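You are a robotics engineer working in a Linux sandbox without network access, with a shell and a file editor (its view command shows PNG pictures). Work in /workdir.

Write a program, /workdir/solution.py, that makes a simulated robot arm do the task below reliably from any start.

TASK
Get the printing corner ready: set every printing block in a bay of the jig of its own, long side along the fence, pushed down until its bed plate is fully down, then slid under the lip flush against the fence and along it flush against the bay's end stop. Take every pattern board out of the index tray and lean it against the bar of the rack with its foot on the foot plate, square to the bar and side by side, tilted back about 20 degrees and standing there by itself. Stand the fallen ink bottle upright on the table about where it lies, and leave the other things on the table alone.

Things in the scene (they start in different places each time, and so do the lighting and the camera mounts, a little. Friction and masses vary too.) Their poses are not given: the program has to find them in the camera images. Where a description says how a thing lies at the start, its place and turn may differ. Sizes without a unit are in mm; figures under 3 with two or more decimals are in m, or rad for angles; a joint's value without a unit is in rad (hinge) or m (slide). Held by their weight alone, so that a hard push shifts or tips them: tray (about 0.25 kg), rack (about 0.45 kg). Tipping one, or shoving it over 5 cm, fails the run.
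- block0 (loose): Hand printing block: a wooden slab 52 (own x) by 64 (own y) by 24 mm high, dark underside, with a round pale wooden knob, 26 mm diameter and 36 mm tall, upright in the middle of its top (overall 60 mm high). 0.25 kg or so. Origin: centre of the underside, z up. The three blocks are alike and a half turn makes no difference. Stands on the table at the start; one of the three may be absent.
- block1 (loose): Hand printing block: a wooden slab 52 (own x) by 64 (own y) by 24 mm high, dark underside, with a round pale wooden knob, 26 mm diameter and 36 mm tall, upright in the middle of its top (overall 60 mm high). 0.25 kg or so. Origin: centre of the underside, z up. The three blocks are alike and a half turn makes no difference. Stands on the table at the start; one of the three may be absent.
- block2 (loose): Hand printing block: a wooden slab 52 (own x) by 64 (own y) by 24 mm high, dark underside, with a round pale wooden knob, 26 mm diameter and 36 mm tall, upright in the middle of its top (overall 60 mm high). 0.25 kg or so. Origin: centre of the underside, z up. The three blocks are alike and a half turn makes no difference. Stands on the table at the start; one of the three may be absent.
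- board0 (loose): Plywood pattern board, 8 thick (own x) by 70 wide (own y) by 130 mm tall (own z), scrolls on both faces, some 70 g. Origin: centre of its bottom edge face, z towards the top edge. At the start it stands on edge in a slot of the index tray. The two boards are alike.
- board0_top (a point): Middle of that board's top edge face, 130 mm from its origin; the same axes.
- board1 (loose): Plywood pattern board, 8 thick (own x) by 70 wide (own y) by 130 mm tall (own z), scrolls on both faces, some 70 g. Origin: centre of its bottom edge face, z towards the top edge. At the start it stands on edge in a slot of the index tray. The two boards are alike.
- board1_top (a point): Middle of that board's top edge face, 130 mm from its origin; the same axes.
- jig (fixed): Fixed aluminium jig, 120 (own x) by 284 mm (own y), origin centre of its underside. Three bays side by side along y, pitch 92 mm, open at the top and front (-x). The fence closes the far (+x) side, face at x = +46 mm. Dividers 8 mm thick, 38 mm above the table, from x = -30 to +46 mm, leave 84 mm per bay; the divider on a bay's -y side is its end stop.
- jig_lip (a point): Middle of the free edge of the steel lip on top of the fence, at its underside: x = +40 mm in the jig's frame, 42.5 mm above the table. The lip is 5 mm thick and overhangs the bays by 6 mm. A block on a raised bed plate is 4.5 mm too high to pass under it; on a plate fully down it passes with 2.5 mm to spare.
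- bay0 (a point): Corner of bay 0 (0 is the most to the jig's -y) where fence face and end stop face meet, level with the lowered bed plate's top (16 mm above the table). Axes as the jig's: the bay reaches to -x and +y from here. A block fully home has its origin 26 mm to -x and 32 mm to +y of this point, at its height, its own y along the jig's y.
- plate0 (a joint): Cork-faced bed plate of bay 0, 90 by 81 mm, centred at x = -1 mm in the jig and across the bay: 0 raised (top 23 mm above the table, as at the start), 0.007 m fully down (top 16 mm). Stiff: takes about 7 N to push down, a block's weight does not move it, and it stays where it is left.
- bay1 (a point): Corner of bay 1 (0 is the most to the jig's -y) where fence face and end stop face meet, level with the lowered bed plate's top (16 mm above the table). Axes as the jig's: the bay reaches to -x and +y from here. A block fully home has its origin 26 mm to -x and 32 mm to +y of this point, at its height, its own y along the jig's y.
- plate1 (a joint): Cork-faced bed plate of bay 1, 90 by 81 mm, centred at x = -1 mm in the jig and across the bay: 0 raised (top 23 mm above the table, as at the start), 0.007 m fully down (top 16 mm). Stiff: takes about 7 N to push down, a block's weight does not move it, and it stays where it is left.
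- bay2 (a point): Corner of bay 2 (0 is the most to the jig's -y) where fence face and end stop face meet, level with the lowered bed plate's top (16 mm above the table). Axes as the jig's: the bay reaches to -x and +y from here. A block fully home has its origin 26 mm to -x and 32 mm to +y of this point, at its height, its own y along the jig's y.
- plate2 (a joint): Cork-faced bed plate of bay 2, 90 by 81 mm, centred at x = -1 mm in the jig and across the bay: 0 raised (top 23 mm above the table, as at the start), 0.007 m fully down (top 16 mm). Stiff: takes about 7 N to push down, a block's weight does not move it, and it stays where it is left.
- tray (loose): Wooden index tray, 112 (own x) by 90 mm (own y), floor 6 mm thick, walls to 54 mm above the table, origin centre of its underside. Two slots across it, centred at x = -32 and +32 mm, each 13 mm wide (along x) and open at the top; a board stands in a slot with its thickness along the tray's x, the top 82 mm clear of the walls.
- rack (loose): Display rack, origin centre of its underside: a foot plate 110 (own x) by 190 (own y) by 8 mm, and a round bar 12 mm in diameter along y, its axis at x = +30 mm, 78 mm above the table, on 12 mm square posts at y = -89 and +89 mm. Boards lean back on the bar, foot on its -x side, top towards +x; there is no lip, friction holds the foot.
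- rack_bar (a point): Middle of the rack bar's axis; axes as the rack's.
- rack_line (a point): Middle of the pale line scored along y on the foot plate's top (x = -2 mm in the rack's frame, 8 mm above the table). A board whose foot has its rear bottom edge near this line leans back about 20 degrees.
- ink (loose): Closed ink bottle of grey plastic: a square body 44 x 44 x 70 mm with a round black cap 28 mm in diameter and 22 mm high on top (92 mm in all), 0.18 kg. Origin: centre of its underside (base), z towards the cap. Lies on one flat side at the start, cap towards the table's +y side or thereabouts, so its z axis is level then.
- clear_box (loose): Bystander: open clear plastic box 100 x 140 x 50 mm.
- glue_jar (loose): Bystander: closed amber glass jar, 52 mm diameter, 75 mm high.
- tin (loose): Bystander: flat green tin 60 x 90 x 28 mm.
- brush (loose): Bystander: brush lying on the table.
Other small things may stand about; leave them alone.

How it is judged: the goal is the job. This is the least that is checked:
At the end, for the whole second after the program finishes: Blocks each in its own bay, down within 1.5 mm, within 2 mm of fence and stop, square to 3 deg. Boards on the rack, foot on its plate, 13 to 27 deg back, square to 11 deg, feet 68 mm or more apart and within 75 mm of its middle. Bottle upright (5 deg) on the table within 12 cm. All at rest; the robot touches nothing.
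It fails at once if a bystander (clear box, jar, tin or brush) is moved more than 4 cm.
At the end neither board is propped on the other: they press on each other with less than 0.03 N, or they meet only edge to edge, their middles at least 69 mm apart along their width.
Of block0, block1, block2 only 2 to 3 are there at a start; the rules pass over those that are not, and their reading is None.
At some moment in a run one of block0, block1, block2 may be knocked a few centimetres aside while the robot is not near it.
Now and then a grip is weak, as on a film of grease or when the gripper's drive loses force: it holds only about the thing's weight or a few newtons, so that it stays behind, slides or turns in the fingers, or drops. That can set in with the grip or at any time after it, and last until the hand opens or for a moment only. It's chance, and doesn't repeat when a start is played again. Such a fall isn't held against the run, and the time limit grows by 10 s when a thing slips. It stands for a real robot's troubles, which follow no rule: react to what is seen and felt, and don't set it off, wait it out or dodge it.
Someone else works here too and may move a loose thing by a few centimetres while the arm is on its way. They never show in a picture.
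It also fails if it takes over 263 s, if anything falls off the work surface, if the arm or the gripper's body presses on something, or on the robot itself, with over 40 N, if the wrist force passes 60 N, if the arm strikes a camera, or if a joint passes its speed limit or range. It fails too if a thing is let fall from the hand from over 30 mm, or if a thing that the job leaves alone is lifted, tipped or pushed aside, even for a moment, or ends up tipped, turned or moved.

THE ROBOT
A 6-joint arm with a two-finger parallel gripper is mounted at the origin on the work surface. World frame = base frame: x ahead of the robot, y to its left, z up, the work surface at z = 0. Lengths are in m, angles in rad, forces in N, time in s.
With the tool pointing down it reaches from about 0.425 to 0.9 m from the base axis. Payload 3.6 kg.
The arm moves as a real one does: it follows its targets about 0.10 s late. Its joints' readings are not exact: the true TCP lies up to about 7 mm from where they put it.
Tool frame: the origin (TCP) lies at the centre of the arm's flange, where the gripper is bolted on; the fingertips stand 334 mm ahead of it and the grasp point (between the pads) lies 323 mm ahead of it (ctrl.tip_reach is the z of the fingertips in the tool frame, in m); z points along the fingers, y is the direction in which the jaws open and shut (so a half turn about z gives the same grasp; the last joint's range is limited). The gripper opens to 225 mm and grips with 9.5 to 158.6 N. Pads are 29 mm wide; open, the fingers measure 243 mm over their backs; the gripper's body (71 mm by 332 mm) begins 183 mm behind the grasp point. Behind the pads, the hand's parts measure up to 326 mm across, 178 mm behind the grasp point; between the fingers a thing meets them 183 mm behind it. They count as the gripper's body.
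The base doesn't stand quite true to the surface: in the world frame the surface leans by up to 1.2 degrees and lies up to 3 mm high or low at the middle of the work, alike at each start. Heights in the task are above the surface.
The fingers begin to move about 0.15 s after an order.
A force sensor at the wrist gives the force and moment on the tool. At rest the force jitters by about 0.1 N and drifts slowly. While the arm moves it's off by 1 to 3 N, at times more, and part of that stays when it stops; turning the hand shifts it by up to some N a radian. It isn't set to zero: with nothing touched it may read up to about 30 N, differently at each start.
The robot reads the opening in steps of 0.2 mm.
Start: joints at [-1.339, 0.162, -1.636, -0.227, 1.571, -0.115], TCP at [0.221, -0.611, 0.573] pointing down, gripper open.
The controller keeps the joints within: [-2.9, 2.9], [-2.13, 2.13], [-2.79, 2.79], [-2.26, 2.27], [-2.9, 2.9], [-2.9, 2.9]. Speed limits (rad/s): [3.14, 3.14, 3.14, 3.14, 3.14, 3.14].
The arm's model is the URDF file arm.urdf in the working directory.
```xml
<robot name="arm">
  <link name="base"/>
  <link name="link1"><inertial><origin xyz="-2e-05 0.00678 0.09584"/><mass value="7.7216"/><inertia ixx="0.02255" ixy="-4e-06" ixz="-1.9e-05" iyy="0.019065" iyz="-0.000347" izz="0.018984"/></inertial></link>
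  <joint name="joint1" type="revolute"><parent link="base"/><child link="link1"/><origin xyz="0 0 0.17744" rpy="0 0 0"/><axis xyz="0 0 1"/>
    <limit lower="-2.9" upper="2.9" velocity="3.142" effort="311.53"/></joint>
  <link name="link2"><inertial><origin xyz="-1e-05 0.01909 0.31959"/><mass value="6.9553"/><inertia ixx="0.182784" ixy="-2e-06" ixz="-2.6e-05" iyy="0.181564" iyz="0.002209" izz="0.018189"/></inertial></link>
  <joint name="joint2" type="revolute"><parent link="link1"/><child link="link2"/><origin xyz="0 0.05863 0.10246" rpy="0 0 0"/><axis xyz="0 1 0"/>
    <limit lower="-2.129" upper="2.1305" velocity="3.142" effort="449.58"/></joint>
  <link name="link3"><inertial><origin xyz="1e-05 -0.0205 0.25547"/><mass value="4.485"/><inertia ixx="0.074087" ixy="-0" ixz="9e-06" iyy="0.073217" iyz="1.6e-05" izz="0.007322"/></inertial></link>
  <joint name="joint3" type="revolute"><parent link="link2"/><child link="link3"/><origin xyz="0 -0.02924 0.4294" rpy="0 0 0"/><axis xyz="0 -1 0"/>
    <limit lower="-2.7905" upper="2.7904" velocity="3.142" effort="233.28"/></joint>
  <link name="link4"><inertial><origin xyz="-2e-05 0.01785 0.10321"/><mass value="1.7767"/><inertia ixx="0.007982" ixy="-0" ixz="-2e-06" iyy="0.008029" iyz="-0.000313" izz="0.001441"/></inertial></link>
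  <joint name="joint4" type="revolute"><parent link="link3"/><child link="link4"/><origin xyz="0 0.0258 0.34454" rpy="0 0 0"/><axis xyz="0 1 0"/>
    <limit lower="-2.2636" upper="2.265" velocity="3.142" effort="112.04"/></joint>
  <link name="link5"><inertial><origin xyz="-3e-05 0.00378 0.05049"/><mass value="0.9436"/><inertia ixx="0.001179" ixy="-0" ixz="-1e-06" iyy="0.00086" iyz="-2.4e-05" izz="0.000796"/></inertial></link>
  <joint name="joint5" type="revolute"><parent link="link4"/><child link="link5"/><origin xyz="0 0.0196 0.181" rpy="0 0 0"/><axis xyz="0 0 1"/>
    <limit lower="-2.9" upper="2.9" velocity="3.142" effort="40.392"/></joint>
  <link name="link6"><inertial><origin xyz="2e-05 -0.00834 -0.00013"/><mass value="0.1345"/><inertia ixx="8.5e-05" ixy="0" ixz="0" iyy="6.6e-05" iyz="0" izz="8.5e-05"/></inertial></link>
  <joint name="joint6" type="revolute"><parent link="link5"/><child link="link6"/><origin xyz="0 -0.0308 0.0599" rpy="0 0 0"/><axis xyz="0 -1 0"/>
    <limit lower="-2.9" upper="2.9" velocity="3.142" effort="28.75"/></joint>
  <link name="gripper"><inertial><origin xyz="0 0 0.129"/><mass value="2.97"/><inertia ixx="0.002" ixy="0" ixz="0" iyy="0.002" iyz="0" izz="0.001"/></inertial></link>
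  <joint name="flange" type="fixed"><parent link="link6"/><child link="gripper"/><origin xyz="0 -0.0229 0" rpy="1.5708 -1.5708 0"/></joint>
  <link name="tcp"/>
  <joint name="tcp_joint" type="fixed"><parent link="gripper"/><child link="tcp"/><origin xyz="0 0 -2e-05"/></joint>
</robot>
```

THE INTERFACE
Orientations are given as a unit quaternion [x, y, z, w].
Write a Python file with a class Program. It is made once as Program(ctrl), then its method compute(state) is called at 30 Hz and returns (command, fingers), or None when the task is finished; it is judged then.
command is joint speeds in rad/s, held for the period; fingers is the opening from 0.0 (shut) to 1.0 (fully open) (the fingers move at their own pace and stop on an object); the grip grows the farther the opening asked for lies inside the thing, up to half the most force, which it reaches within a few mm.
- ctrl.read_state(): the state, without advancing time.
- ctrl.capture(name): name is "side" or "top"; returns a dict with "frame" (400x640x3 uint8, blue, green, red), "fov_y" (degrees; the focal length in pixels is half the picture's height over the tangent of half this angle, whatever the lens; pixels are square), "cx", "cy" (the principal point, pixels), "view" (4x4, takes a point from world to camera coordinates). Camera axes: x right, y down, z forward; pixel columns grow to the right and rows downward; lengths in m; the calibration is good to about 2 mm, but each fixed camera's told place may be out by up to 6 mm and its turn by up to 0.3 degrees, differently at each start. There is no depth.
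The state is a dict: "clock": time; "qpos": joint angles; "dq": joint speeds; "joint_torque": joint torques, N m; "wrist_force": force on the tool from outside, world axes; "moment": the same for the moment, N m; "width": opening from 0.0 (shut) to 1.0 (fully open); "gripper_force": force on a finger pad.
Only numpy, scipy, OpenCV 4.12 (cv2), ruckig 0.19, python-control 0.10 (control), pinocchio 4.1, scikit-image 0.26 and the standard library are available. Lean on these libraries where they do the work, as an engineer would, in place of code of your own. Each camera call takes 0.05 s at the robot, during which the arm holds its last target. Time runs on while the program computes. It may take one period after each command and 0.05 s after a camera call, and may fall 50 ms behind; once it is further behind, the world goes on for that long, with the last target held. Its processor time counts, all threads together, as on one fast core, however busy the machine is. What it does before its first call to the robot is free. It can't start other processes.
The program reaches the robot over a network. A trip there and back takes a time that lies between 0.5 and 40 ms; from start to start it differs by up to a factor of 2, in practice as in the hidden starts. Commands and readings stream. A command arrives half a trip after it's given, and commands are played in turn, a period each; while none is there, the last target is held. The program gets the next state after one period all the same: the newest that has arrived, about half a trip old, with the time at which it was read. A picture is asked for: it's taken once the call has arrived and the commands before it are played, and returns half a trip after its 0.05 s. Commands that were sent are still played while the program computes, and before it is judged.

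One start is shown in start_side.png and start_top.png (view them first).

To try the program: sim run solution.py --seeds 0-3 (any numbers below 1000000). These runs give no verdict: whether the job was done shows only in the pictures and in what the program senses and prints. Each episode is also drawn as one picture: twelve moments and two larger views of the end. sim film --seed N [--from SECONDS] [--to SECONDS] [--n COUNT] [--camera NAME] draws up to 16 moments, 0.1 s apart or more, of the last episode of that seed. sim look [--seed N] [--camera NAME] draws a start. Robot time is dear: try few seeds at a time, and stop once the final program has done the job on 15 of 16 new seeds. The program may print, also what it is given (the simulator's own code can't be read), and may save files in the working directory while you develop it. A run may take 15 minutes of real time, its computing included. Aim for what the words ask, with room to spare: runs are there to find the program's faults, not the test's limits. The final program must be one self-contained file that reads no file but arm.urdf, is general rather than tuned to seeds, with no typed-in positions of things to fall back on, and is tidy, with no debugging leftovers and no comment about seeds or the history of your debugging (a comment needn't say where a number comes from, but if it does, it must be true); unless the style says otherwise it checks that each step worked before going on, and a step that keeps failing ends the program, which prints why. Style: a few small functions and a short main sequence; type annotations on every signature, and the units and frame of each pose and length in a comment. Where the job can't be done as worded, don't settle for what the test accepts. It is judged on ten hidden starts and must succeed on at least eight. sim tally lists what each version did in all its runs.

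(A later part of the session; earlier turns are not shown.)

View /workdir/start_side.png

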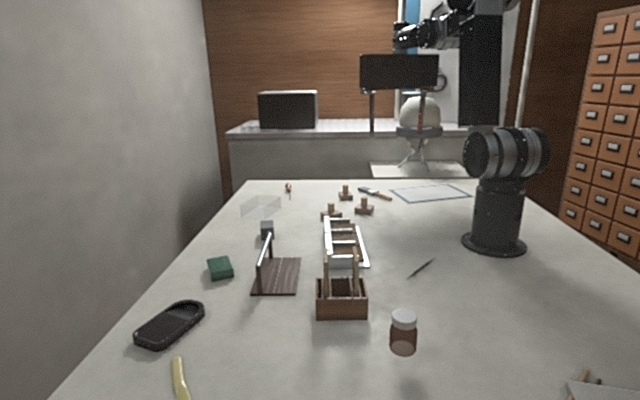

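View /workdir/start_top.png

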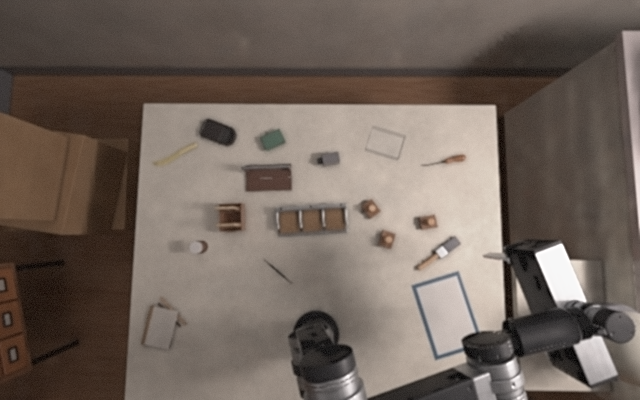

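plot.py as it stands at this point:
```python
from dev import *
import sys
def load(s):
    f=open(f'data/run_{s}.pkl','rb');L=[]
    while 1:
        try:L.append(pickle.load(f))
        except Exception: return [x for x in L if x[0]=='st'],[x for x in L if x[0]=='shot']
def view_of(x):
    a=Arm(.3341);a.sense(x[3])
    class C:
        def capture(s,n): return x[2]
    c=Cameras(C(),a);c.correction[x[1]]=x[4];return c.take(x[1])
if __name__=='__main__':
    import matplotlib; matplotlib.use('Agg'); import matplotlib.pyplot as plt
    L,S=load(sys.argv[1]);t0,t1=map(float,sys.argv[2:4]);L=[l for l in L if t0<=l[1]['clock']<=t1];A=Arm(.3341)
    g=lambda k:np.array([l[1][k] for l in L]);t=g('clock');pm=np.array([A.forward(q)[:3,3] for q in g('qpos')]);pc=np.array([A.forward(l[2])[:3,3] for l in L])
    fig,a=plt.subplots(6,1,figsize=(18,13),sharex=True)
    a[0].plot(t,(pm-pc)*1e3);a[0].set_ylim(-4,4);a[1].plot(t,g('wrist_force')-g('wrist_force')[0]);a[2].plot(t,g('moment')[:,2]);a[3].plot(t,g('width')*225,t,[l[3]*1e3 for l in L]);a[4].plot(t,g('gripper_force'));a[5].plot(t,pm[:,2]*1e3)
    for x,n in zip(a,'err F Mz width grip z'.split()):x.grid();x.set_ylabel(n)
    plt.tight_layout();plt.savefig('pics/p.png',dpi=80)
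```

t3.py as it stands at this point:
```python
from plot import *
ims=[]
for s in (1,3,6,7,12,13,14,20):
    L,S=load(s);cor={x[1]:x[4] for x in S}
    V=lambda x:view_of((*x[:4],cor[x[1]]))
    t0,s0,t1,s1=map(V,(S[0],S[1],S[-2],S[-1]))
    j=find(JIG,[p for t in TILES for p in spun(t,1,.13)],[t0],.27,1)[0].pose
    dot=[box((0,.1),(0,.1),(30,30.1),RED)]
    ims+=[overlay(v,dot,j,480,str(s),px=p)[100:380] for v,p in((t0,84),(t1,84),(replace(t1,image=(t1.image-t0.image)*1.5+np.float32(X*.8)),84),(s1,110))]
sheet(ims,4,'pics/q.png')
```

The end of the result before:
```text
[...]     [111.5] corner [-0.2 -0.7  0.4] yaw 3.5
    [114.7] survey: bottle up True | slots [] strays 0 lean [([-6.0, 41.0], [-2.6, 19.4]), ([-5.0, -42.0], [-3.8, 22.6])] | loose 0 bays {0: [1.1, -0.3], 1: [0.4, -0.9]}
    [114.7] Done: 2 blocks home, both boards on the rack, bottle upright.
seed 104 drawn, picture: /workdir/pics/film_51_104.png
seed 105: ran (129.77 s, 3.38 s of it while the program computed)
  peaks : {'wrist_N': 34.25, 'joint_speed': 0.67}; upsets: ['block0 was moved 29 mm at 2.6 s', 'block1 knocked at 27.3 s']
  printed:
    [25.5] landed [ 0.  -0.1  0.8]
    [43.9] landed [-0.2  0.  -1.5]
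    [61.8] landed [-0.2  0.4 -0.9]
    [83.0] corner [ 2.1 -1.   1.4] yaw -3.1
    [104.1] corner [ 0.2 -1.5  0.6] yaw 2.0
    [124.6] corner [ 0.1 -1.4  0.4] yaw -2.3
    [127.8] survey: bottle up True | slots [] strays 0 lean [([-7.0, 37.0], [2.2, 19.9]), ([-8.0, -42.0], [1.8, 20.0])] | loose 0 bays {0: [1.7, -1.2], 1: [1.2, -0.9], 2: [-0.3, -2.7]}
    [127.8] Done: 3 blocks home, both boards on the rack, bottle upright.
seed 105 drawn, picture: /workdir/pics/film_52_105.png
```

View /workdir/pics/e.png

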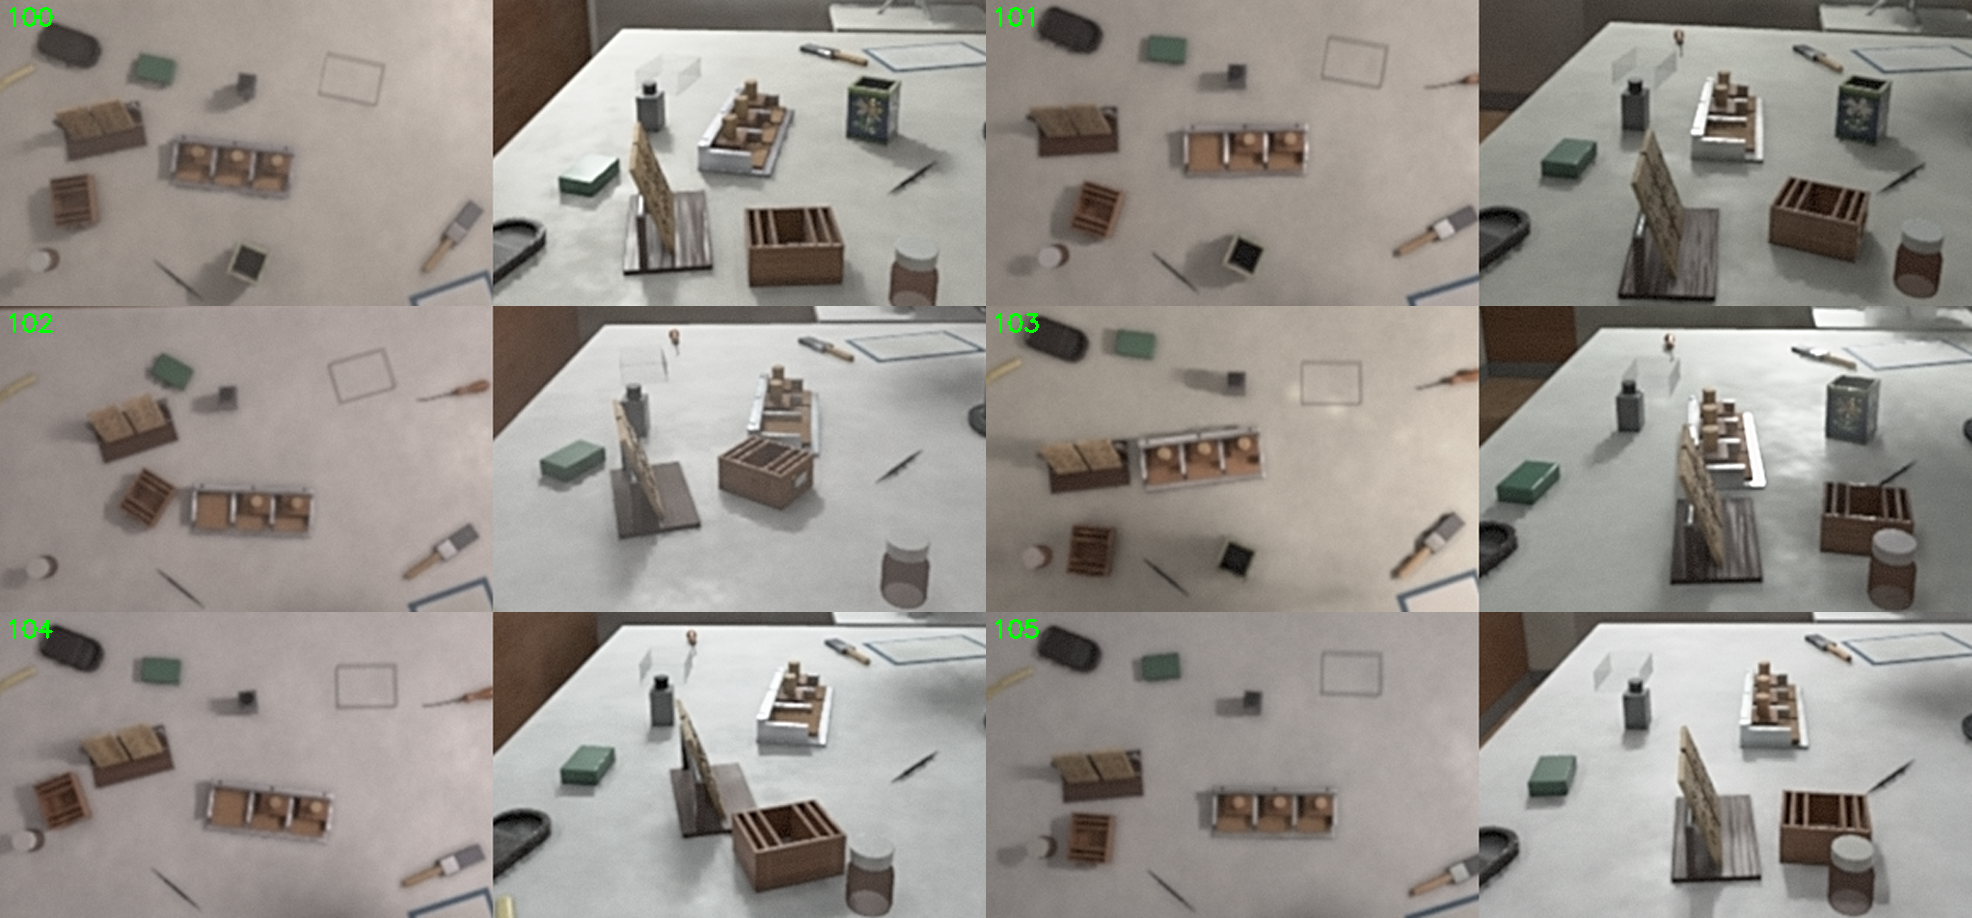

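```bash
cd /workdir; cat > t9.py <<'E'
from plot import *
import matplotlib; matplotlib.use('Agg'); import matplotlib.pyplot as plt
ss=sys.argv[1:];fig,a=plt.subplots(len(ss),1,figsize=(20,2.2*len(ss)));A=Arm(.3341);E=[]
for s,ax in zip(ss,a):
    L,S=load(s);g=lambda k:np.array([l[1][k] for l in L]);t=g('clock');ax.plot(t,g('gripper_force'),t,np.linalg.norm(g('wrist_force')-g('wrist_force')[0],axis=1));ax.set_ylabel(s);ax.grid()
    cor={x[1]:x[4] for x in S};V=[view_of((*x[:4],cor[x[1]])) for x in S];sc=Scene(V[0]);ts=np.array([x[3]['clock'] for x in S])
    on=np.abs(np.array([l[3] for l in L])-(.026-KNOB_GRIP.squeeze))<1e-6;d=np.diff(on.astype(int))
    for i,j in zip(np.where(d>0)[0],np.where(d<0)[0]):
        if j-i<200: continue
        H0,H1=A.forward(L[i+12][1]['qpos']),A.forward(L[j][1]['qpos']);true=heading(H0[:3,0])-heading(relative(sc.jig,H1)[:3,0]);k=np.where(ts<t[i])[0][-1]
        P=shift(*H0[:2,3])@turn(Z*heading(H0[:3,0]));W=unobstructed(V[k-1:k+1],P[:3,3],sc.things());t0=W[0]
        nh=lambda w,e:replace(t0,image=np.dstack([1-w+w*t0.image[...,0],t0.image[...,1:]*(.7+e)/(t0.image[...,:1]+e)]))
        F=[P]+[refine(BLOCK,P,v).pose for v in([t0],[nh(.3,100)],[nh(0,.01)],[nh(.3,.01)],[nh(.5,.2)])]
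        e=[wrap(heading(f[:3,0])-true,np.pi)/DEG for f in F];E.append(e);print(s,np.array(e),(F[1]-P)[:2,3]*1e3)
print(np.mean(E,0),np.std(E,0));plt.tight_layout();plt.savefig('pics/q.png',dpi=80)
E
python t9.py 100 101 102 103 104 105 20 22; python plot.py 104 48 62
```

View /workdir/pics/q.png

View /workdir/pics/p.png

```text
100 [ 4.64 -0.94 -1.4  -0.16 -0.97 -0.27] [-0.96 -0.14]
100 [-1.49  1.71  2.27  1.85  2.85  2.62] [-1.74  0.35]
100 [-0.58  5.11  2.12  1.13  2.26  3.28] [-3.76 -0.5 ]
101 [-3.02 -3.1  -0.3  -1.51 -0.3  -1.52] [-0.92 -0.42]
101 [ 1.68  0.27  0.91 -0.21 -0.46 -0.37] [-0.82 -0.43]
102 [-3.25  1.47  0.86  1.23  1.13  1.23] [-1.4  -0.26]
102 [-2.66 -0.79 -0.51 -1.31 -1.06 -1.19] [-2.12 -0.27]
103 [-1.34  0.02  0.22 -0.44  0.2  -0.29] [-0.52 -0.23]
103 [ 5.55  0.26  0.66 -1.06 -0.53 -0.19] [-0.15  0.17]
103 [ 1.14  1.4   0.78 -0.77  1.08  1.78] [0.93 0.48]
104 [3.96 2.09 1.03 1.   1.13 1.8 ] [-1.06 -2.05]
104 [ 3.52 -1.88 -0.54 -0.97 -1.21 -0.82] [-0.63 -0.3 ]
105 [-3.04 -1.99 -0.53 -0.18 -0.41 -1.27] [-0.48 -0.03]
105 [2.06 3.22 3.56 0.94 1.15 2.44] [-0.92 -0.05]
105 [-2.21 -3.17 -2.48 -0.05 -0.97 -2.44] [-0.06 -0.56]
20 [-4.87 -3.77 -3.   -2.21 -2.56 -3.49] [-1.75  0.08]
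20 [-0.52  1.56  0.48 -0.88 -0.83 -0.23] [-0.9  -1.06]
22 [ 0.18  3.63 -0.19  0.94  1.73  1.8 ] [-2.29 -0.23]
22 [-3.18 -1.11  1.65 -0.32 -2.44 -2.77] [-1.22  0.03]
[-0.18  0.21  0.29 -0.16 -0.01  0.  ] [2.97 2.37 1.54 1.06 1.45 1.88]
```

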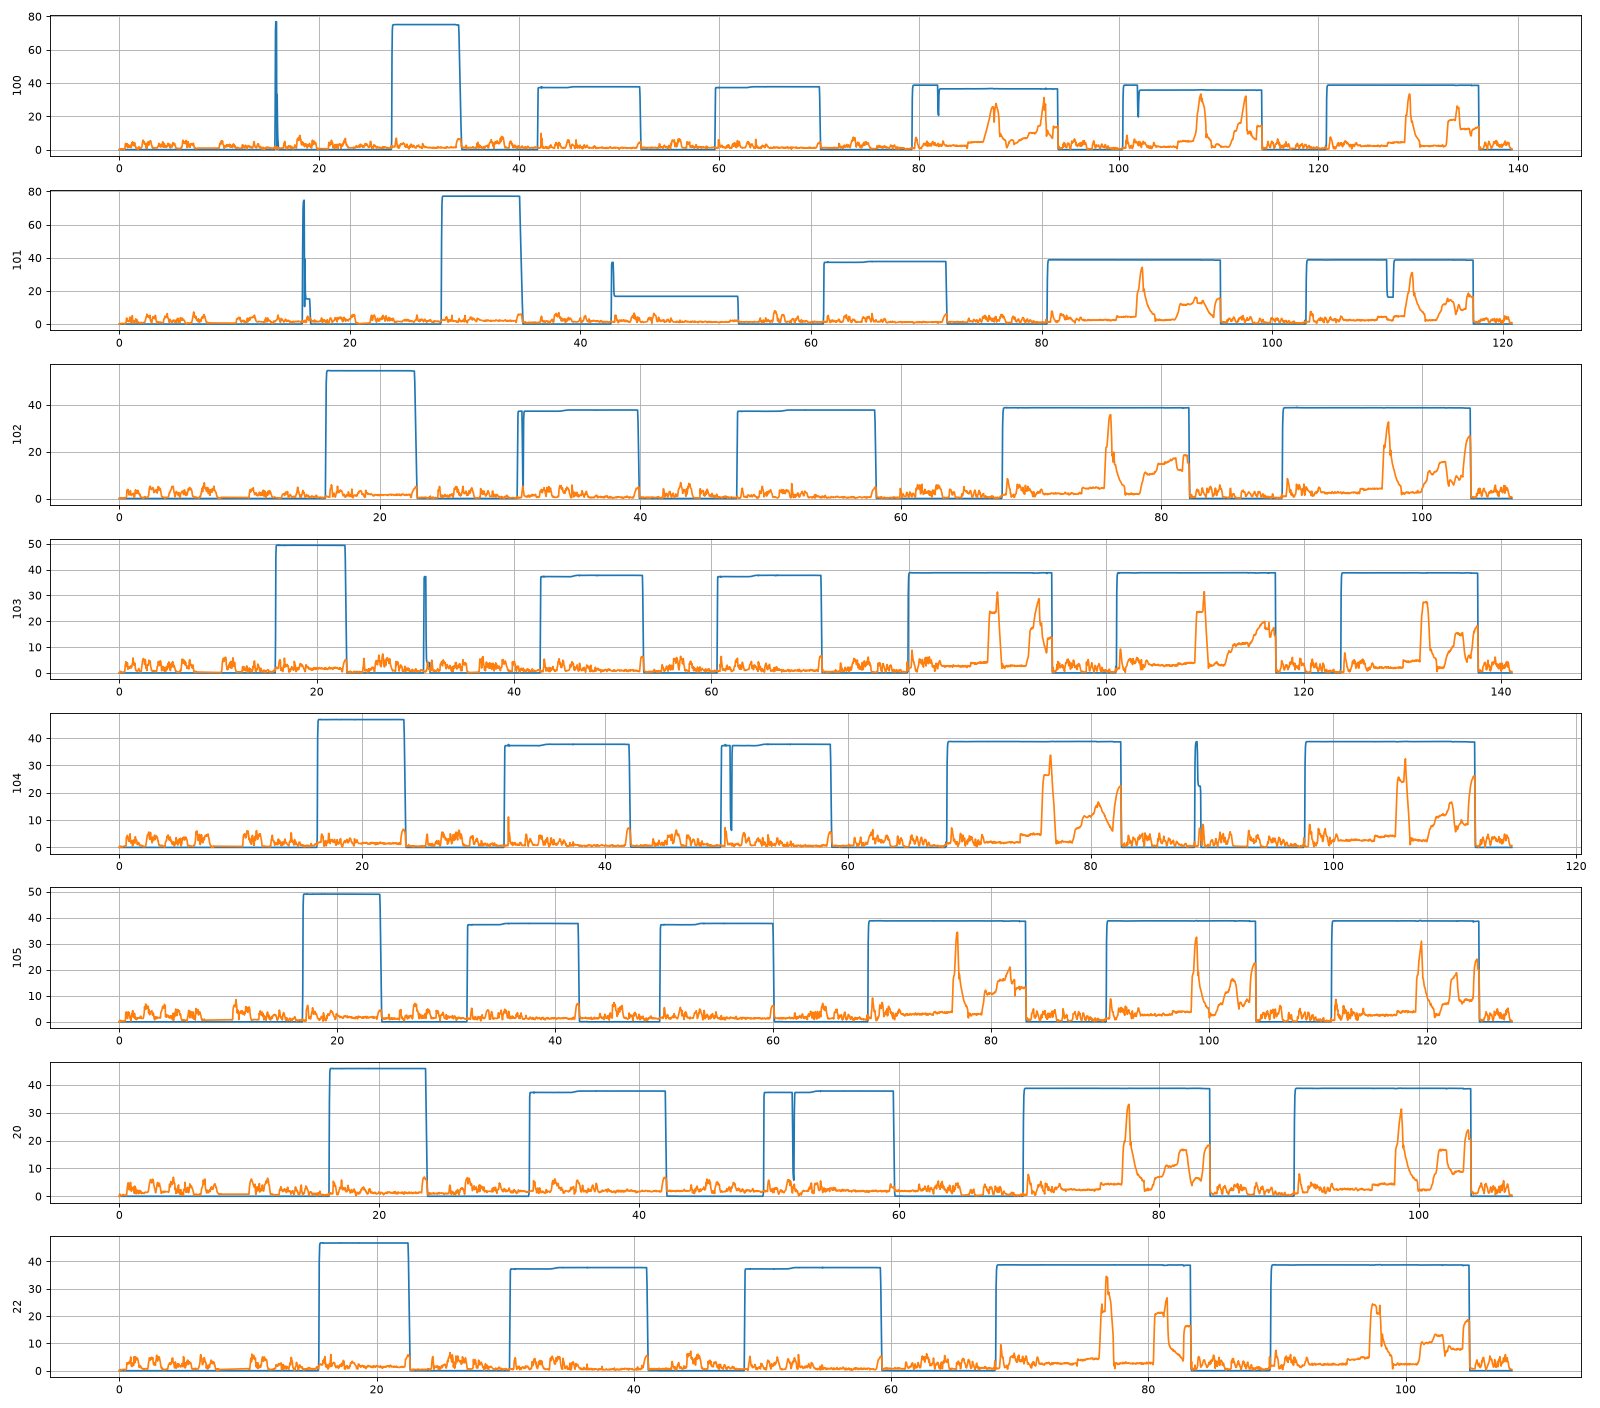

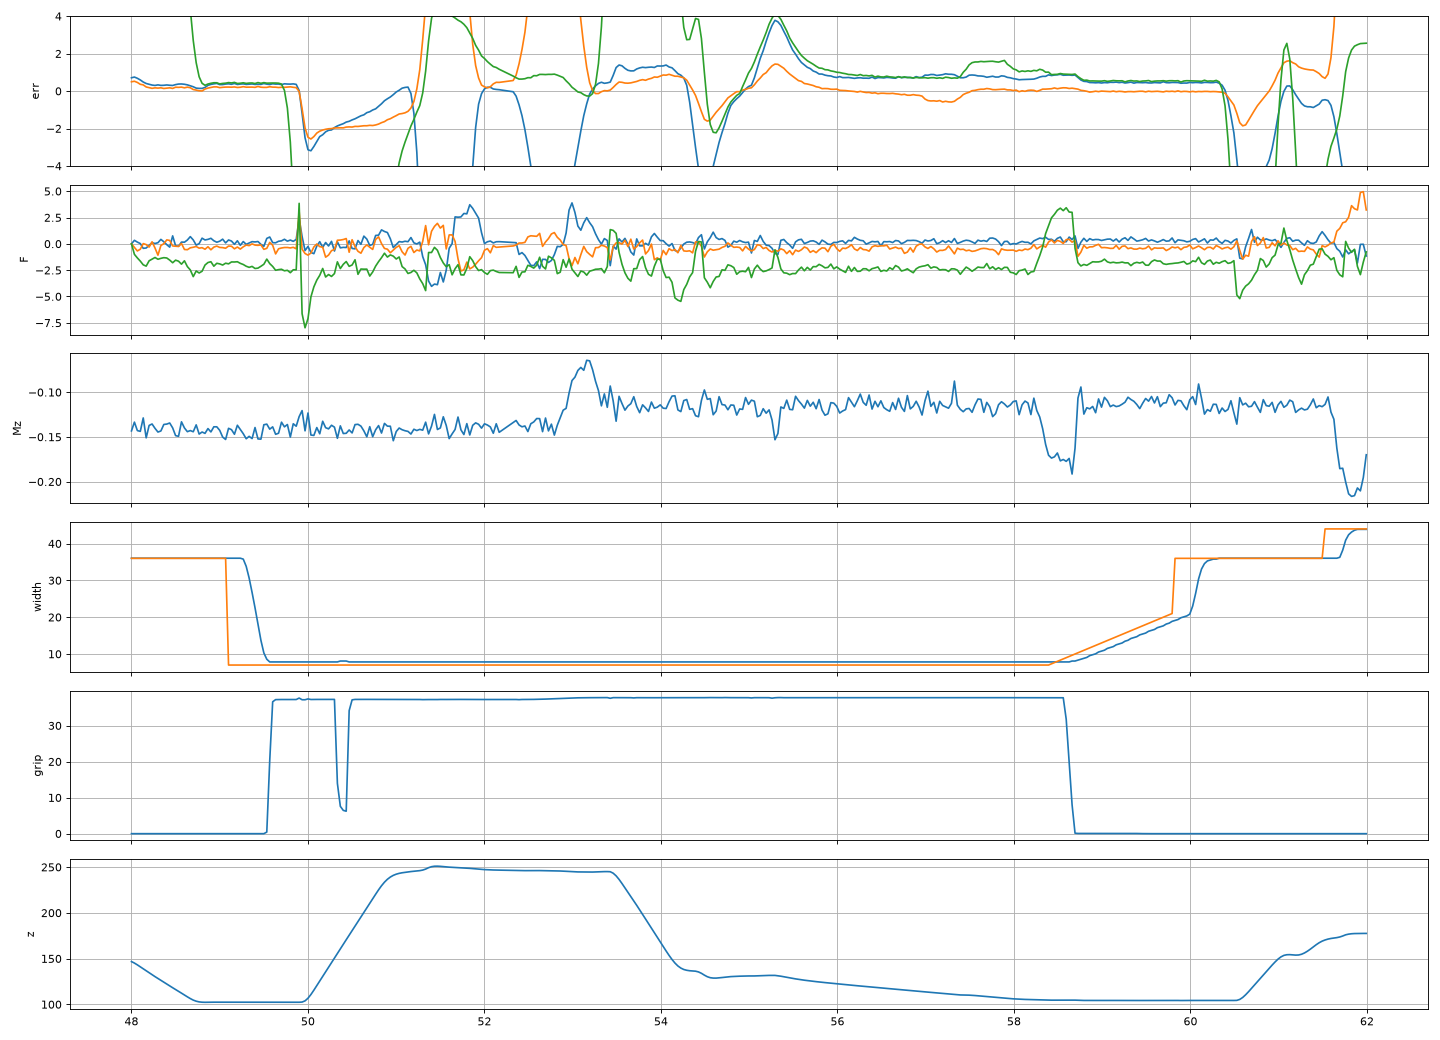

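```bash
cd /workdir; cat > t10.py <<'E'
from plot import *
ims=[]
for s in sys.argv[1:]:
    L,S=load(s);cor={x[1]:x[4] for x in S};V=[view_of((*x[:4],cor[x[1]])) for x in S];sc=Scene(V[0]);r0=sc.rack;A=Arm(.3341);o=[]
    f=lambda r:np.r_[relative(r0,r)[:2,3]*1e3,heading(relative(r0,r)[:3,0])/DEG].round(1)
    for k in range(0,len(S),2):
        st=S[k][3]
        if st['gripper_force']>1:
            A.sense(st);hand=solids([box((-40,40),(-16,16),(-190,110),BLACK)],A.hand);W=[v.behind(hand) for v in V[k:k+2]]
            o.append(f(sc.see_rack(W)));ims.append(overlay(unobstructed(W,Z,sc.things(sc.rack))[0],RACK,sc.rack,300,s));y=PLACES[len(sc.leaning)%2];sc.leaning[y]=leaning_pose(y)
    print(s,*o,'end',f(sc.see_rack(V[-2:])));ims.append(overlay(V[-2],RACK,r0,300,s))
sheet(ims,6,'pics/q.png')
E
python t10.py 100 101 102 103 104 105 20 22
```

View /workdir/pics/q.png

```text
100 [-0.   0.4  0.1] [-0.9 -2.1  0.1] end [ 0.1 -0.3  0. ]
101 [-0.3  0.2 -0.2] [-0.2 -0.9  0.1] end [0.5 0.3 0.1]
102 [-0.1  0.2  0.1] [ 0.3 -0.   0.3] end [ 0.4 -0.1  0.1]
103 [ 0.1  2.9 -0. ] [1.5 1.8 0.2] end [ 3.3  0.2 -0.1]
104 [-0.1  0.1  0.1] [-0.  -0.3  0.2] end [ 0.6 -0.1  0.1]
105 [-0.   1.   0.2] [0.3 0.1 0.4] end [2.  0.6 0.3]
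20 [-0.4  0.1  0. ] [-0.1 -0.7 -0.1] end [ 0.8 -0.5 -0.1]
22 [ 0.   0.6 -0.1] [-0.1  0.6  0.1] end [-0.3 -0.   0.4]
```

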